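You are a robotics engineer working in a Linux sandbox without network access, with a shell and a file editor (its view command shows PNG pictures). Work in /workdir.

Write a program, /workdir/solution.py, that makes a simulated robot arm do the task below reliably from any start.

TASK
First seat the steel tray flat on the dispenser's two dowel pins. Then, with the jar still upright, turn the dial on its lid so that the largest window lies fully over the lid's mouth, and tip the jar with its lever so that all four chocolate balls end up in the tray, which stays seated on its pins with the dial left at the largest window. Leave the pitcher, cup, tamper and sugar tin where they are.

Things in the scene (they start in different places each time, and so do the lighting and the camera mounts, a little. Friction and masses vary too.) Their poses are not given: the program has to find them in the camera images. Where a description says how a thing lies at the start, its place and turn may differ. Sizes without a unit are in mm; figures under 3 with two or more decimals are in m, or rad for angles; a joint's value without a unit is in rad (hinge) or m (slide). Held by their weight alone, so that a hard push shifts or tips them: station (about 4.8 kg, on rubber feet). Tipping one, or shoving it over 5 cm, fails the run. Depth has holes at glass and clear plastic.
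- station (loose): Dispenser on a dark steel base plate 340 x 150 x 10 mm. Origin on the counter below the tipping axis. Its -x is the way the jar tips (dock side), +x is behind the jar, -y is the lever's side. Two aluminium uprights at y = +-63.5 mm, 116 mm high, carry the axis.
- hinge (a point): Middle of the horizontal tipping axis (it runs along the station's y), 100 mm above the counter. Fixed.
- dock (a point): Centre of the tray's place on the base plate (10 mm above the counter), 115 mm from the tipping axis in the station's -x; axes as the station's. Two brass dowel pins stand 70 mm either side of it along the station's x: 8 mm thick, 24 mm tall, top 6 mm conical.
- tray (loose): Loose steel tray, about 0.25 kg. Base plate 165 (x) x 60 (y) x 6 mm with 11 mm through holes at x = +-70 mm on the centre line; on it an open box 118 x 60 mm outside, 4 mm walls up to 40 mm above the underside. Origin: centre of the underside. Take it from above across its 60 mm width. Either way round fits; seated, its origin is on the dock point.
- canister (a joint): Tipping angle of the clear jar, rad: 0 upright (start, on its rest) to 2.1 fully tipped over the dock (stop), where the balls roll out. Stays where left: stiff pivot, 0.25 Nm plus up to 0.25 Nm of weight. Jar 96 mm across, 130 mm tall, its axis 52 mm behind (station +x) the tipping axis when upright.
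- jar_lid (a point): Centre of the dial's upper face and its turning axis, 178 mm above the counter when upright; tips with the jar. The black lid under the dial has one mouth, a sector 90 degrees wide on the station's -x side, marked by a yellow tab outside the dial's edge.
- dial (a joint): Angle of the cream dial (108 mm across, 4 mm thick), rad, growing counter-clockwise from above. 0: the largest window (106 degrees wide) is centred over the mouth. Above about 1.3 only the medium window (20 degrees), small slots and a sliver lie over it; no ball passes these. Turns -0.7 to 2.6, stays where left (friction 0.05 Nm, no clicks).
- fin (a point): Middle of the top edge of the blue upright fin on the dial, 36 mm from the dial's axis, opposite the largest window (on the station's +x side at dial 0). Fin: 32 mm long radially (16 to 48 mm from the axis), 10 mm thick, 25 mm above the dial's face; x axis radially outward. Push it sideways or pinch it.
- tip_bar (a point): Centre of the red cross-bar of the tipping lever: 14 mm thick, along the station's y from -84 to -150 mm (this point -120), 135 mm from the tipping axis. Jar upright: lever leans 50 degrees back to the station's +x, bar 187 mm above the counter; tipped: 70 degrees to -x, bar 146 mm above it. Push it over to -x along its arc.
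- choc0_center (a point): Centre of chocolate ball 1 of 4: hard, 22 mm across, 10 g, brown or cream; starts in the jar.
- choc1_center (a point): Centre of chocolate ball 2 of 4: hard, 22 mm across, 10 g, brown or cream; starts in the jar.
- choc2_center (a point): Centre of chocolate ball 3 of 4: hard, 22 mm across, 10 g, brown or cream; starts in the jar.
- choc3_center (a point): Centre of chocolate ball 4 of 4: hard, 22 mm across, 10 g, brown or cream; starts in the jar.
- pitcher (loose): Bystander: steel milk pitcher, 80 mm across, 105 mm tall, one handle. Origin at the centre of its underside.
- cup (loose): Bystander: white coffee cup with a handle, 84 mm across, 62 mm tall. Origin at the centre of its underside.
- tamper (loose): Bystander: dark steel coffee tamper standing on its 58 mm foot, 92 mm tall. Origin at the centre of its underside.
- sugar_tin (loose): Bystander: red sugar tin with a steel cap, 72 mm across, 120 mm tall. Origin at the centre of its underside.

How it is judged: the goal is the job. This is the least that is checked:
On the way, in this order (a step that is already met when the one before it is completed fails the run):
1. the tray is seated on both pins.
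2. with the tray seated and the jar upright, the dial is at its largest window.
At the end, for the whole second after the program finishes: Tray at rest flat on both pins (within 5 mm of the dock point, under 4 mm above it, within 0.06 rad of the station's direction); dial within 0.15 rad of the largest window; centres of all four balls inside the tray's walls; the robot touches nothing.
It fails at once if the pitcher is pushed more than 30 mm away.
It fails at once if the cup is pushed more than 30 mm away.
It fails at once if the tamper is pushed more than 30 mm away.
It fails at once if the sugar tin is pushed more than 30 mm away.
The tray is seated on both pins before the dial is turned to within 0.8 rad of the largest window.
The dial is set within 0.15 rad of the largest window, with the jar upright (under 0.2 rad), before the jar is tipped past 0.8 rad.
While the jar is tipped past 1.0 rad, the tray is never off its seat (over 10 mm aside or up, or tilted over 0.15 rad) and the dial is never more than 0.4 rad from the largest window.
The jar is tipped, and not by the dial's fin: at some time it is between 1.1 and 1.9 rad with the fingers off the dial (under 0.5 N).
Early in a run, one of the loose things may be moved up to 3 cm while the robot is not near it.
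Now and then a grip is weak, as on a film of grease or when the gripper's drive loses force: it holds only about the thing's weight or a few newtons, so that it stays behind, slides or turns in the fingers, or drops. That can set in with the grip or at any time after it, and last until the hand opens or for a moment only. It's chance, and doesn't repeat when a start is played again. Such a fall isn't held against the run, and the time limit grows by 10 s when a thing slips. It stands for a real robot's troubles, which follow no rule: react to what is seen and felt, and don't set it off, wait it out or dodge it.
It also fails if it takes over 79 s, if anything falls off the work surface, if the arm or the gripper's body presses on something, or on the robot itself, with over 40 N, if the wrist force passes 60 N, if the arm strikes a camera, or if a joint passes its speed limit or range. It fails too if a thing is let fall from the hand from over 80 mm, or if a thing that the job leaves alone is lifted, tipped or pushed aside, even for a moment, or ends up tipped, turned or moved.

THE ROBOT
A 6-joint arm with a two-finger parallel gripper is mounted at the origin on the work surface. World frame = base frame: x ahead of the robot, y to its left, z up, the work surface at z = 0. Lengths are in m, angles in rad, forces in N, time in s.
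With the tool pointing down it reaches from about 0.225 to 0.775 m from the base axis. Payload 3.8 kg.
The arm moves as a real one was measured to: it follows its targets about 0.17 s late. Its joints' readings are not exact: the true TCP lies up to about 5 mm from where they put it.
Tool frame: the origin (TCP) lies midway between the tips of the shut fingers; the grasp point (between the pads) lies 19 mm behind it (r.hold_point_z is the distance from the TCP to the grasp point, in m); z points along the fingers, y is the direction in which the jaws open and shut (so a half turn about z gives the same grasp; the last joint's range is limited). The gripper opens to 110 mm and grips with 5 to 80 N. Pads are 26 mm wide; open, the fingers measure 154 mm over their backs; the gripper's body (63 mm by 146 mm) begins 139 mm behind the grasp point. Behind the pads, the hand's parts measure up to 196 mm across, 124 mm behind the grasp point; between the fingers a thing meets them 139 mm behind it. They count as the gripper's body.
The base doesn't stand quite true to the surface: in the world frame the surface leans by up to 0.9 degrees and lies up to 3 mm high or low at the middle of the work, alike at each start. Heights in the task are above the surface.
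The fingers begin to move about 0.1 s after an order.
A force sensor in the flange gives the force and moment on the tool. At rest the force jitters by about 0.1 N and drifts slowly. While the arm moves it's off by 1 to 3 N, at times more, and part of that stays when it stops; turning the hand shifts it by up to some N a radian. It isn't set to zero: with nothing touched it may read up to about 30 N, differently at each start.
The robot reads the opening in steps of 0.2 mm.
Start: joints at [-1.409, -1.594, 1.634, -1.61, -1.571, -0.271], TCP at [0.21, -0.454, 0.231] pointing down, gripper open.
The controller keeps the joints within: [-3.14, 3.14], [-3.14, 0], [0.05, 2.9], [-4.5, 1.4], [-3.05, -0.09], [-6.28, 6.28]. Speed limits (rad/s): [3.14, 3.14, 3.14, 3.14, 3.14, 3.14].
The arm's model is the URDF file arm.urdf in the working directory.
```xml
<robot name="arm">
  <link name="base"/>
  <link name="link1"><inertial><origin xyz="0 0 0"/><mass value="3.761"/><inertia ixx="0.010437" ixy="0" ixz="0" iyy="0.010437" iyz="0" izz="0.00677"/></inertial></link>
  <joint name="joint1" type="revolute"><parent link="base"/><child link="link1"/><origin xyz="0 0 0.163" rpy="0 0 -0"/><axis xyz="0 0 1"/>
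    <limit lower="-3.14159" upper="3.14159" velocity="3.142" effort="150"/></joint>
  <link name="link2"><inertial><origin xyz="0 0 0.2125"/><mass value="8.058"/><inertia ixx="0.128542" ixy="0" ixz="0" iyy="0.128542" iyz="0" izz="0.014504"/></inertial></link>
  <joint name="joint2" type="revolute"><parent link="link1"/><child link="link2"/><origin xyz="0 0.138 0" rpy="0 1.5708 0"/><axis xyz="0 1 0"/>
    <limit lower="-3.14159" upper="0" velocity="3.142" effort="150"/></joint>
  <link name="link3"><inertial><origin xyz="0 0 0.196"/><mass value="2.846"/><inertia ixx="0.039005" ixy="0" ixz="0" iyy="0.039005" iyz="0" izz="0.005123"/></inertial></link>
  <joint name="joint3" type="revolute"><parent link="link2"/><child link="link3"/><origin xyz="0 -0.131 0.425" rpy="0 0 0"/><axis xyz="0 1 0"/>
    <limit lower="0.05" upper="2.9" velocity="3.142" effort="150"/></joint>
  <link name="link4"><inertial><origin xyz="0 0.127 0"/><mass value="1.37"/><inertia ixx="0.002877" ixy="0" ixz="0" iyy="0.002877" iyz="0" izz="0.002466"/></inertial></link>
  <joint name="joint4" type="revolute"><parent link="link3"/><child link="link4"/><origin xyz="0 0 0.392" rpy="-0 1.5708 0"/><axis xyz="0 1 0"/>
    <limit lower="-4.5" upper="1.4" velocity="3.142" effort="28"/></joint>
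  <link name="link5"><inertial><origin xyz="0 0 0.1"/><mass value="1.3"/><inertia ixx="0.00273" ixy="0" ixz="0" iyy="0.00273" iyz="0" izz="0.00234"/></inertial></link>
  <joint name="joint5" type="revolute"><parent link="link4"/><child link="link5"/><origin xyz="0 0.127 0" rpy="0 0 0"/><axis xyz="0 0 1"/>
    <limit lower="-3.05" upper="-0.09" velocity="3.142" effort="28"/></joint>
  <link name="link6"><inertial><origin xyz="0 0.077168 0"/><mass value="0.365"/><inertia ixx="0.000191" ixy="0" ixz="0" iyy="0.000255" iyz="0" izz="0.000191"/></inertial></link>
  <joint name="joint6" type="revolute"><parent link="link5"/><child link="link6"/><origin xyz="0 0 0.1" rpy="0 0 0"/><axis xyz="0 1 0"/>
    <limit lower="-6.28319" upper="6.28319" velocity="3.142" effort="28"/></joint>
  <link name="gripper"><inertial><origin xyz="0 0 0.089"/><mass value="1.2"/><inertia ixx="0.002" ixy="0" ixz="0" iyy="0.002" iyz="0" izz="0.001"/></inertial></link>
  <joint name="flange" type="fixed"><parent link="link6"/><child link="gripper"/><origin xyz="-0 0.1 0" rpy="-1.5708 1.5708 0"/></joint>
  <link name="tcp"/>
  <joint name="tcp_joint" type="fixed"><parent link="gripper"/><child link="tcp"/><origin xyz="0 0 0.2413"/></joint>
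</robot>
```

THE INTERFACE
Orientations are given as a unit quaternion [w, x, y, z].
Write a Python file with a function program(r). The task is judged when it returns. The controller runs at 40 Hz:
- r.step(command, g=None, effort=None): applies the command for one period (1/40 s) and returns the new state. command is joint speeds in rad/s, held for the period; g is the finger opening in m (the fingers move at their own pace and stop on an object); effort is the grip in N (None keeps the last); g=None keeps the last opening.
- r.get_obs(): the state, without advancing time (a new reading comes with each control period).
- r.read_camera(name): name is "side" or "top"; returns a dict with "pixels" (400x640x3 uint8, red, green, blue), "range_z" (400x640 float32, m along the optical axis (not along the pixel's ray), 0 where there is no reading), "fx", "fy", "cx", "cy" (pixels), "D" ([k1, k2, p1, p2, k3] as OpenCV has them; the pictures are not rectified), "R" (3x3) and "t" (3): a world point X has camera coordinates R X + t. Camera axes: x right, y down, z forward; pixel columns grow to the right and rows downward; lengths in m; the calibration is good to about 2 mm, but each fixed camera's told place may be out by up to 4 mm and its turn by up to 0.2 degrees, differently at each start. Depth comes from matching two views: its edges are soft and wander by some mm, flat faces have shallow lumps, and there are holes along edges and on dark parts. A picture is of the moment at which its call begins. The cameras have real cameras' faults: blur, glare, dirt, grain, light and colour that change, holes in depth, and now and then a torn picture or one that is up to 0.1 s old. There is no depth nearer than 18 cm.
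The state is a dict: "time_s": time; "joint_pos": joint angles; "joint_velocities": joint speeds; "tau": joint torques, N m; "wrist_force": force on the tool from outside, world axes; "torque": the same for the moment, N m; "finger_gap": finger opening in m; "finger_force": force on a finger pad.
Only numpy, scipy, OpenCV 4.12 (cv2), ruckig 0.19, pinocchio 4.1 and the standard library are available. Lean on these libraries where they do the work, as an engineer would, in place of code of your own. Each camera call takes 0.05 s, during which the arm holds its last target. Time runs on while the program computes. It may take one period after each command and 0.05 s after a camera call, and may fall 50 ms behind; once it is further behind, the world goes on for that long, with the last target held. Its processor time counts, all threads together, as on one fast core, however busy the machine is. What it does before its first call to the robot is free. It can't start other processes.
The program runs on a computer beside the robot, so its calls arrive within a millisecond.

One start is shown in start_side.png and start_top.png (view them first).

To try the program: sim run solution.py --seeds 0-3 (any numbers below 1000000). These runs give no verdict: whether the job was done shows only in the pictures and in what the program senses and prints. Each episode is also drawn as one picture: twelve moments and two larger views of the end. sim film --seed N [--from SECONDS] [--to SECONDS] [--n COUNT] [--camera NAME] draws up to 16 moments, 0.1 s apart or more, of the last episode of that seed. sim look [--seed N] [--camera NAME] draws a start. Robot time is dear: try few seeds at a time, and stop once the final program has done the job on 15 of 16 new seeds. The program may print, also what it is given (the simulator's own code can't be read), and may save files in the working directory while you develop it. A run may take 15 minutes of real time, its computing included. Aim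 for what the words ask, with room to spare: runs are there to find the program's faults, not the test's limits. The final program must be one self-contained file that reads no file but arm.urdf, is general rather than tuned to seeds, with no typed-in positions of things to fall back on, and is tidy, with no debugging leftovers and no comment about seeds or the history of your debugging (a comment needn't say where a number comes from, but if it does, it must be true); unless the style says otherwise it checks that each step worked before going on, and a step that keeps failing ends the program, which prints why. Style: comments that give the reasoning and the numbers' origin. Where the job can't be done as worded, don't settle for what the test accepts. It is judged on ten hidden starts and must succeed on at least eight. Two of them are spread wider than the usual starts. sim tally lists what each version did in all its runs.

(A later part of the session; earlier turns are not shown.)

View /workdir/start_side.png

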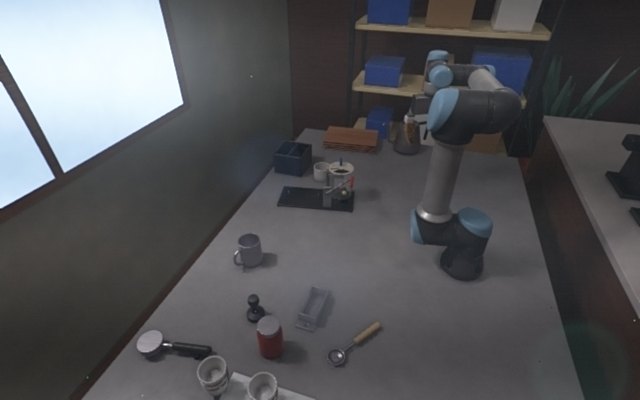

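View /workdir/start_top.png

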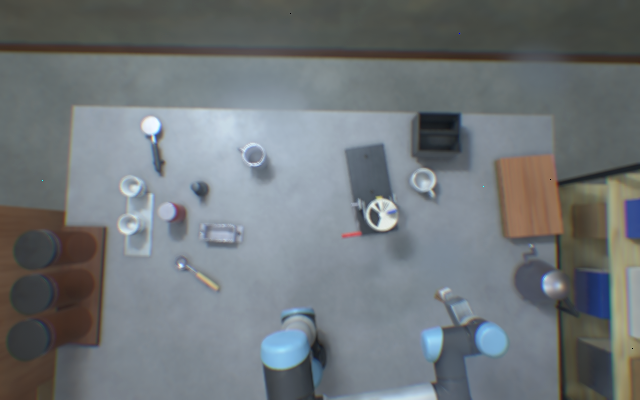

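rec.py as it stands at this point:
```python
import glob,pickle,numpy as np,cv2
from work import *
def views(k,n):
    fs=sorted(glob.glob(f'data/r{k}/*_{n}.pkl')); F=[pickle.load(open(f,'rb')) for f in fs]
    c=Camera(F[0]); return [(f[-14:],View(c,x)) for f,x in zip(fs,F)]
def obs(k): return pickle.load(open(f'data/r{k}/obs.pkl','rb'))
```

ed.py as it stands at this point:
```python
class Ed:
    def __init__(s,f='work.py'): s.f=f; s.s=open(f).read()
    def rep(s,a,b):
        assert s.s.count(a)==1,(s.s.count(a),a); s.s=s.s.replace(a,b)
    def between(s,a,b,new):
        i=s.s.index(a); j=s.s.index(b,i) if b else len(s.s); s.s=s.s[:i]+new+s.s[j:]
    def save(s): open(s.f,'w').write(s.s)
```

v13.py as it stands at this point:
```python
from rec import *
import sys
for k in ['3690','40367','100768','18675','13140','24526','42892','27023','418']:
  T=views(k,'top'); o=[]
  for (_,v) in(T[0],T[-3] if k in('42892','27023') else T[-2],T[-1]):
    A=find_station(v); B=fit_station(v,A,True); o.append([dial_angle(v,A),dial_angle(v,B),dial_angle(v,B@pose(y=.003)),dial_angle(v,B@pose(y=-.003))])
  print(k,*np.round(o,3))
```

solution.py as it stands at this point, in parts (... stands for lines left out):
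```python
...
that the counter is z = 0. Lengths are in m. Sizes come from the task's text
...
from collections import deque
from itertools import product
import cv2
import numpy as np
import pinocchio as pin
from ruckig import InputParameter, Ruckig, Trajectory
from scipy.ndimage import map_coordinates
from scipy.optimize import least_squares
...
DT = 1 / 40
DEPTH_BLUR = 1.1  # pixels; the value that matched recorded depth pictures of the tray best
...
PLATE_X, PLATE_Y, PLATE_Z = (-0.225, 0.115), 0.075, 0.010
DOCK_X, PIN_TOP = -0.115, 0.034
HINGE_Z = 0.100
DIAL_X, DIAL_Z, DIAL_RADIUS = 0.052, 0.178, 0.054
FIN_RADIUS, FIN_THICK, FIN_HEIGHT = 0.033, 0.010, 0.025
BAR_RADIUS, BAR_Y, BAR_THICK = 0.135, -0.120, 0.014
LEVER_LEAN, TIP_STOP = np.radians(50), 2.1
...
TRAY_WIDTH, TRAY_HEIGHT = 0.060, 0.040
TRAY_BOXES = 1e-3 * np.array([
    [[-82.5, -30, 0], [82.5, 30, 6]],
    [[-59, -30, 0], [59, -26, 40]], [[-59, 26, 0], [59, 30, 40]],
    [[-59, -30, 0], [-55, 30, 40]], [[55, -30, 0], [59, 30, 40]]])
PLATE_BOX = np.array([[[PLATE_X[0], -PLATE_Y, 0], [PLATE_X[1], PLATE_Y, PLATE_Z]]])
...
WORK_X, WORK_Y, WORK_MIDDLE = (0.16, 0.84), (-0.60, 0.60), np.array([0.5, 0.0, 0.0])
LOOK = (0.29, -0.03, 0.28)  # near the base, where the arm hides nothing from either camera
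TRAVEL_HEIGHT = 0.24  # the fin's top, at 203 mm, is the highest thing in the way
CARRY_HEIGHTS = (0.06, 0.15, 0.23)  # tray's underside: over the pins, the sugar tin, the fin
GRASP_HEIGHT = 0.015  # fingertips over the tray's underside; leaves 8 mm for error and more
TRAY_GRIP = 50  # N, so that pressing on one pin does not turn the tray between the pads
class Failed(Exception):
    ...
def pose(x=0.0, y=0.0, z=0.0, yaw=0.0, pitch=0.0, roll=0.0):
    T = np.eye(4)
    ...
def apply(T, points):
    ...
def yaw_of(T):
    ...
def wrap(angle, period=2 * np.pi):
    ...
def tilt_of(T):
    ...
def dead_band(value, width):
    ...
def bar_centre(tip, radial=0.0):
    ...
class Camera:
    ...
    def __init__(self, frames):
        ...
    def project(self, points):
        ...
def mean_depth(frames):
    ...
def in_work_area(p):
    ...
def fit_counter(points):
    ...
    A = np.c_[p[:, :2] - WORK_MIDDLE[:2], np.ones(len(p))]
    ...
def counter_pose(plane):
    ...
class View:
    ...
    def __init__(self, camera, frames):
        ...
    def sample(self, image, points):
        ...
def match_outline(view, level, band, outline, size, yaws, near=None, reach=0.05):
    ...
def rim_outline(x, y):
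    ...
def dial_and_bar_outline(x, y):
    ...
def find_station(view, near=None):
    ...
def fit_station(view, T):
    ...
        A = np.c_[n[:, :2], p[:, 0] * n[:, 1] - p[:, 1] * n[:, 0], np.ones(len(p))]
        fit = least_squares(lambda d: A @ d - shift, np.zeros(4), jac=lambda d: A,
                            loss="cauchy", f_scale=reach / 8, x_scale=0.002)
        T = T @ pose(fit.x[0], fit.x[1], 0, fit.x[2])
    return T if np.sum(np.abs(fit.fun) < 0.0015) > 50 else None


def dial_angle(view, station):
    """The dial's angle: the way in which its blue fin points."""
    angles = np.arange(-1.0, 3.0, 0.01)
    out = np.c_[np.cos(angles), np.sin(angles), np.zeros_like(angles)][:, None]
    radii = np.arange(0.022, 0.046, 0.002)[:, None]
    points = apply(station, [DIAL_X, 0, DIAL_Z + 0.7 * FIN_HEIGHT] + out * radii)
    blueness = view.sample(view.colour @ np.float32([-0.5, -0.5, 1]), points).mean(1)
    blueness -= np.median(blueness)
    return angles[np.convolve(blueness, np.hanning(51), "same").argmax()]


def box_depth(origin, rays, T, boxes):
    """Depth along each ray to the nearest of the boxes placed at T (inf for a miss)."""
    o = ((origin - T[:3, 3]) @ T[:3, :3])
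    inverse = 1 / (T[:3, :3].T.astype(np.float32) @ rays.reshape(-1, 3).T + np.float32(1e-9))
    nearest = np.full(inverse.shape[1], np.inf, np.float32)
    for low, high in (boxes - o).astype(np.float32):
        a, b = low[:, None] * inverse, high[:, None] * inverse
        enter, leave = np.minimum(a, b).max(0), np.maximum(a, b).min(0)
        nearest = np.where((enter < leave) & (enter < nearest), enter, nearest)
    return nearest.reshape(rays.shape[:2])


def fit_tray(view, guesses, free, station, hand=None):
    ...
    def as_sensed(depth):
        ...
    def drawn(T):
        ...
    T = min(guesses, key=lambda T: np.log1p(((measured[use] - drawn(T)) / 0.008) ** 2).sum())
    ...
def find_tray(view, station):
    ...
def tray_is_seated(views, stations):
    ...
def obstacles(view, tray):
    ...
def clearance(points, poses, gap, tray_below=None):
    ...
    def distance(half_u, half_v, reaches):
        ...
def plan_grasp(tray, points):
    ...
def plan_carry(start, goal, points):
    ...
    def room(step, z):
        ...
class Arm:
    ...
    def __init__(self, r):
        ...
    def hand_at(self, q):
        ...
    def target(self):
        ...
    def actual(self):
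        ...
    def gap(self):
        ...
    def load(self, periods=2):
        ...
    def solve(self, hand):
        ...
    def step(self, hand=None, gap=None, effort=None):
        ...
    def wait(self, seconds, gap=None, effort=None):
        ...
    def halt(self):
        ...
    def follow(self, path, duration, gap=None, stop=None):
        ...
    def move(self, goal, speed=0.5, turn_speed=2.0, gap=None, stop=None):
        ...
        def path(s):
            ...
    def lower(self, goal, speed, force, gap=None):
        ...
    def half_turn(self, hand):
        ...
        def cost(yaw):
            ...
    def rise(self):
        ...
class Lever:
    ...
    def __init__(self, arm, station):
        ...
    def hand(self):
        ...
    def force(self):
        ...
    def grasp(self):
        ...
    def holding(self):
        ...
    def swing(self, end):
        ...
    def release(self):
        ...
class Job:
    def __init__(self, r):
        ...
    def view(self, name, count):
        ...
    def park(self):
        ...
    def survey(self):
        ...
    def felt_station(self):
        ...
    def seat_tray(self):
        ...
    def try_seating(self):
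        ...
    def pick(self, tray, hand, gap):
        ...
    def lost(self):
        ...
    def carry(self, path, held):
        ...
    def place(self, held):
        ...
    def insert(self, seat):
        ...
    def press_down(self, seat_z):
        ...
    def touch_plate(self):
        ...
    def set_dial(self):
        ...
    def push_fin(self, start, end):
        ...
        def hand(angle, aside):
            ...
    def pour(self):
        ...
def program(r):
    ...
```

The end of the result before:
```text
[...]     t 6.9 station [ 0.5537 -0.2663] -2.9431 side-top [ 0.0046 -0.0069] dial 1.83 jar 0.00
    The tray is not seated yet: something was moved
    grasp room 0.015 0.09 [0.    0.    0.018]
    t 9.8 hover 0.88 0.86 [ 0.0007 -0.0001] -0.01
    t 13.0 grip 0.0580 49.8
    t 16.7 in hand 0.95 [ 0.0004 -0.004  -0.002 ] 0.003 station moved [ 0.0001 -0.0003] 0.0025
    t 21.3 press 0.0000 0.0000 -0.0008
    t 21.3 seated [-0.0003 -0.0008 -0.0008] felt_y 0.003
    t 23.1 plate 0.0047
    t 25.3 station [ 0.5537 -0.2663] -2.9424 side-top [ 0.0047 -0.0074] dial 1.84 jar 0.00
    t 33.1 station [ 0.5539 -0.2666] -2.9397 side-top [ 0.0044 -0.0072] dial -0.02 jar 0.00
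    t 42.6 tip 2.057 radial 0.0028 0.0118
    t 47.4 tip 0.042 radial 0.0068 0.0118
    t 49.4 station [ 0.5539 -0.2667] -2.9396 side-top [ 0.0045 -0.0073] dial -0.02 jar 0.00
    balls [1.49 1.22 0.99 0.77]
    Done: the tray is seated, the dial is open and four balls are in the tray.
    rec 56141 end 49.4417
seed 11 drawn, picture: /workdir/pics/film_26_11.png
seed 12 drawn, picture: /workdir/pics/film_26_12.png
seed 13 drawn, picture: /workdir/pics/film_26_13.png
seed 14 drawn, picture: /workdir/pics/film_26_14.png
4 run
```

```bash
cd /workdir; cat > v15.py <<'E'
from rec import *
import sys
k=sys.argv[1]; T=views(k,'top'); Sd=views(k,'side'); rows=[]
for V,z in((T,.185),(Sd,.19)):
  D=[]
  for t,v in (V[0],V[-1]):
    S=find_station(v)
    gx,gy=np.meshgrid(np.arange(-.09,.09,.0004),np.arange(.09,-.09,-.0004)); P=apply(S@pose(DIAL_X),np.dstack([gx,gy,gx*0+z]))
    D.append(np.dstack([v.sample(v.colour[...,k],P) for k in(2,1,0)]).astype(np.uint8))
    D.append(cv2.applyColorMap(np.clip((np.nan_to_num(v.sample(v.height,P))-.16)/.05*255,0,255).astype(np.uint8),cv2.COLORMAP_TURBO))
  rows.append(np.hstack(D))
cv2.imwrite('pics/d.png',np.vstack(rows))
T=views('26339','top'); S=find_station(T[0][1]); find_tray(T[0][1],S); find_tray(T[1][1],S)
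F=pickle.load(open(sorted(glob.glob('data/r26339/*_top.pkl'))[0],'rb'))
for f in F: find_tray(View(T[0][1].camera,[f]),S)
E
python3 v15.py 65343
```

View /workdir/pics/d.png

```text
tray fits [0.24] [ 0.6172 -0.4768 -0.0028] [-0.059 -0.051  0.344]
tray fits [0.81] [ 0.48    0.2609 -0.0007] [ 0.035  0.001 -0.003]
tray fits [0.7] [0.4867 0.2906 0.0023] [ 0.104 -0.005  0.002]
tray fits [0.75] [0.4871 0.2881 0.0016] [ 0.029  0.027 -0.009]
tray fits [0.63] [ 0.4873  0.2876 -0.0006] [ 0.075  0.015 -0.004]
tray fits [0.7] [ 4.793e-01  2.591e-01 -2.000e-04] [0.009 0.001 0.019]
tray fits [0.69] [ 0.4787  0.2613 -0.0005] [-4.000e-02  2.000e-03  3.108e+00]
tray fits [0.64] [ 0.4815  0.2615 -0.0005] [0.048 0.017 0.024]
```

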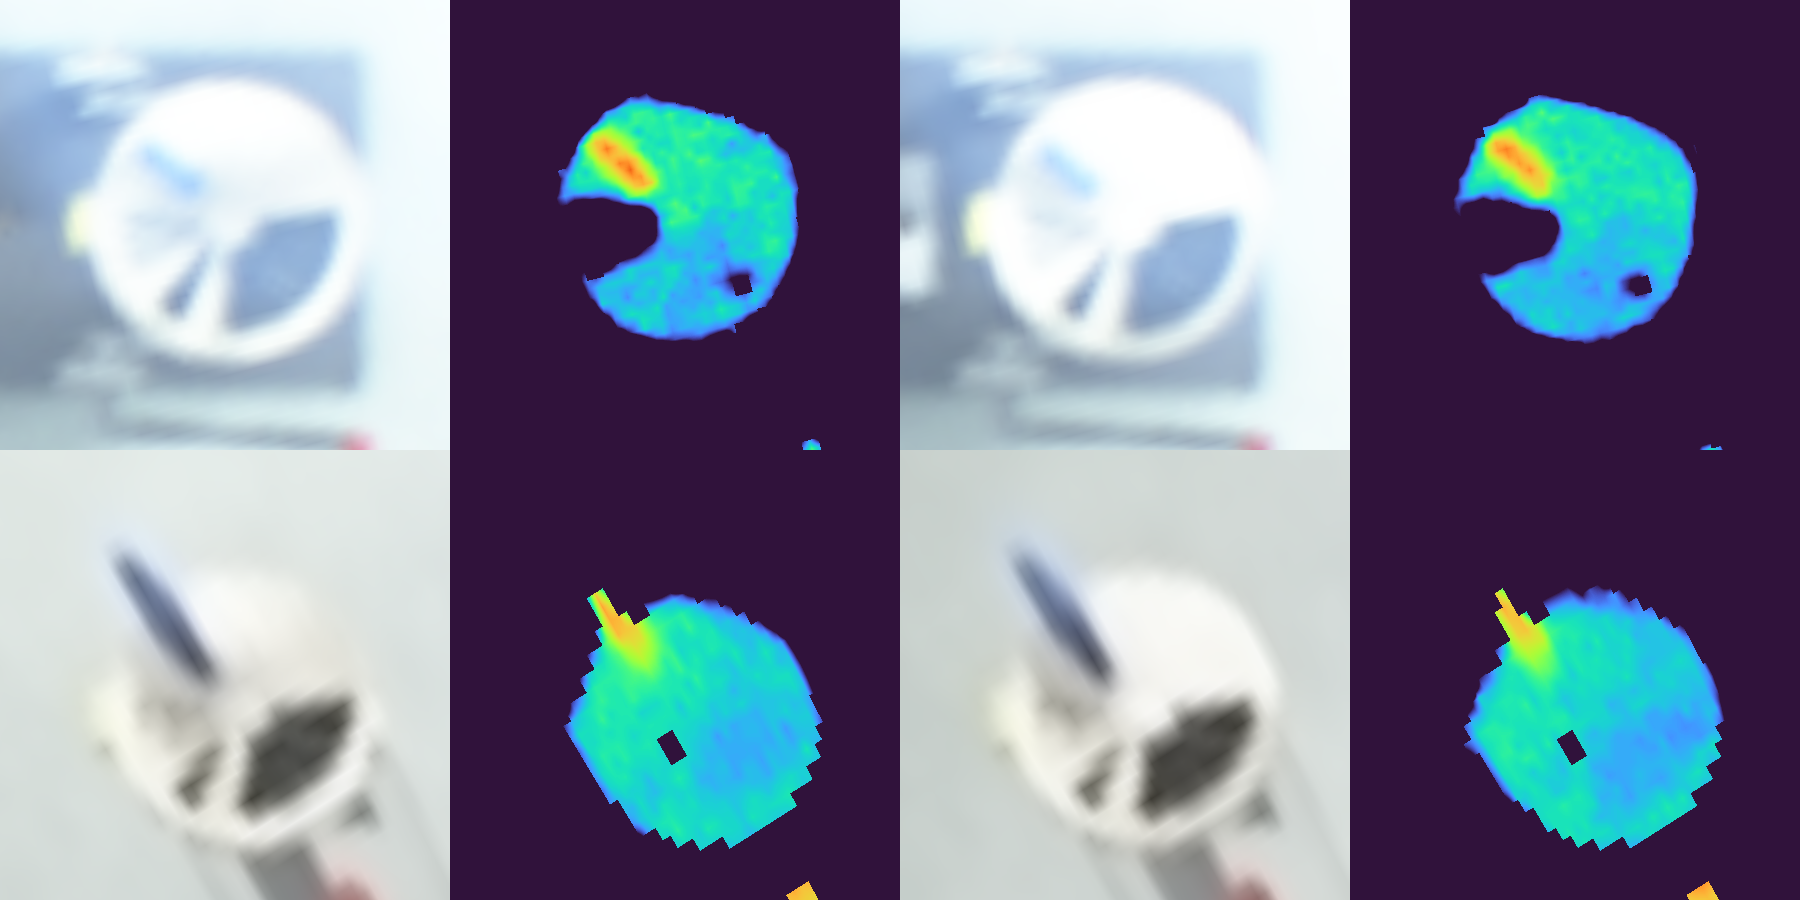

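```bash
cd /workdir; python3 - <<'E'
from ed import Ed
e=Ed()
e.between("    angles = np.arange(-1.0, 3.0, 0.01)\n","    for side in (-1, 1):\n        grey",'''    def peak(profile, width):
        return np.convolve(profile - np.median(profile), np.hanning(width), "same").argmax()

    # Find the fin by its height, as glare can tint other things bluer; colour then is sharper.
    angles, along = np.arange(-1.0, 3.0, 0.01), np.arange(0.022, 0.046, 0.002)
    middle = DIAL_Z + 0.7 * FIN_HEIGHT
    fin = angles[peak(around(np.fmax(view.height, DIAL_Z), angles, along, middle), 51)]
    offsets, edges = np.arange(-0.3, 0.3, 0.01), []
    blueness = view.colour @ np.float32([-0.5, -0.5, 1])
    fin += offsets[np.convolve(around(blueness, fin + np.arange(-0.5, 0.495, 0.01), along, middle),
                               np.hanning(41), "valid").argmax()]
''')
e.rep('''    def peak(profile, width):
        return np.convolve(profile - np.median(profile), np.hanning(width), "same").argmax()

''','')
e.between("    angles, along = np.arange(-1.0","    for side in (-1, 1):\n        grey",'''    along, middle = np.arange(0.022, 0.046, 0.002), DIAL_Z + 0.7 * FIN_HEIGHT
    angles = np.arange(-1.2, 3.1, 0.01)
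    fin = peak(angles, around(np.fmax(view.height, DIAL_Z), angles, along, middle), 51)
    angles = fin + np.arange(-0.45, 0.45, 0.01)
    fin = peak(angles, around(view.colour @ np.float32([-0.5, -0.5, 1]), angles, along, middle), 41)
    offsets, edges = np.arange(-0.35, 0.35, 0.01), []
''')
e.rep("""        rise = np.convolve(np.gradient(grey), np.hanning(15), "same")
        edges.append(fin + side * offsets[rise.argmax()])""","""        edges.append(fin + side * peak(offsets, np.gradient(grey), 15))""")
e.rep("def dial_angle(",'''def peak(places, profile, width):
    """The place of a profile's highest bump of about `width` samples."""
    return places[width // 2 + np.convolve(profile, np.hanning(width), "valid").argmax()]


def dial_angle(''')
e.between("    tips = np.arange(-0.2","def box_depth",'''    tips = np.arange(-0.3, TIP_STOP + 0.4, 0.01)
    along = np.outer(np.linspace(-0.02, 0.02, 9), (0, 1, 0))
    points = apply(station, [bar_centre(tip) + along for tip in tips])
    redness = view.sample(view.colour @ np.float32([1, -0.5, -0.5]), points)
    # The bar is never under 146 mm, so what is seen low down does not count, however red.
    high = view.sample(np.nan_to_num(view.height, nan=1.0), points) > 0.08
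    return np.clip(peak(tips, ((redness - redness.min()) * high).mean(1), 21), 0, TIP_STOP)


''')
e.save()
E
cat > v13.py <<'E'
from rec import *
import work,os
mo=work.match_outline; sc=[]
def m(*a,**k):
    r=mo(*a,**k); sc.append(round(float(r[0]),2)); return r
work.match_outline=m
for k in sorted(d[1:] for d in os.listdir('data') if d[0]=='r'):
  T=[(t,v) for t,v in views(k,'top')]; o=[]; sc.clear()
  for (_,v) in(T[0],T[-2],T[-1]):
    A=find_station(v)
    if A is None: A=fit_station(v,S)
    S=A; j=jar_angle(v,A); B=fit_station(v,A,j<.1); o.append([dial_angle(v,B),j])
  Sd=views(k,'side'); find_station(Sd[0][1],S); find_station(Sd[-1][1],S)
  print(k,*np.round(o,2),sc)
E
python3 v13.py
```

```text
100768 [2.1 0. ] [0. 0.] [-0.  0.] [0.73, 0.71, 0.68, 0.86, 0.78]
13140 [2.15 0.  ] [0.02 0.  ] [0.02 0.  ] [0.72, 0.69, 0.65, 0.74, 0.7]
18675 [1.95 0.  ] [-0.02  0.  ] [-0.01  0.  ] [0.71, 0.69, 0.66, 0.79, 0.69]
24526 [1.62 0.01] [0.08 0.02] [0.08 0.02] [0.68, 0.62, 0.62, 0.84, 0.77]
26339 [1.66 0.01] [-0.03  0.02] [-0.03  0.01] [0.7, 0.64, 0.64, 0.78, 0.7]
27023 [1.64 0.  ] [-0.86  0.95] [-0.01  0.  ] [0.68, 0.3, 0.65, 0.78, 0.75]
3690 [1.76 0.03] [0.11 0.02] [0.12 0.03] [0.7, 0.64, 0.6, 0.81, 0.75]
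39242 [2.05 0.01] [0.01 0.01] [0.02 0.01] [0.73, 0.65, 0.65, 0.82, 0.76]
40367 [1.4  0.03] [0.03 0.03] [0.03 0.04] [0.66, 0.6, 0.59, 0.8, 0.75]
418 [2.33 0.  ] [0.01 0.  ] [0.02 0.  ] [0.79, 0.69, 0.67, 0.83, 0.77]
42892 [1.67 0.03] [-0.02  0.03] [-0.02  0.03] [0.71, 0.66, 0.64, 0.81, 0.74]
56141 [1.84 0.  ] [-0.02  0.  ] [-0.02  0.  ] [0.7, 0.67, 0.66, 0.8, 0.7]
65343 [2.41 0.  ] [2.41 0.  ] [2.4 0. ] [0.73, 0.73, 0.72, 0.86, 0.87]
```

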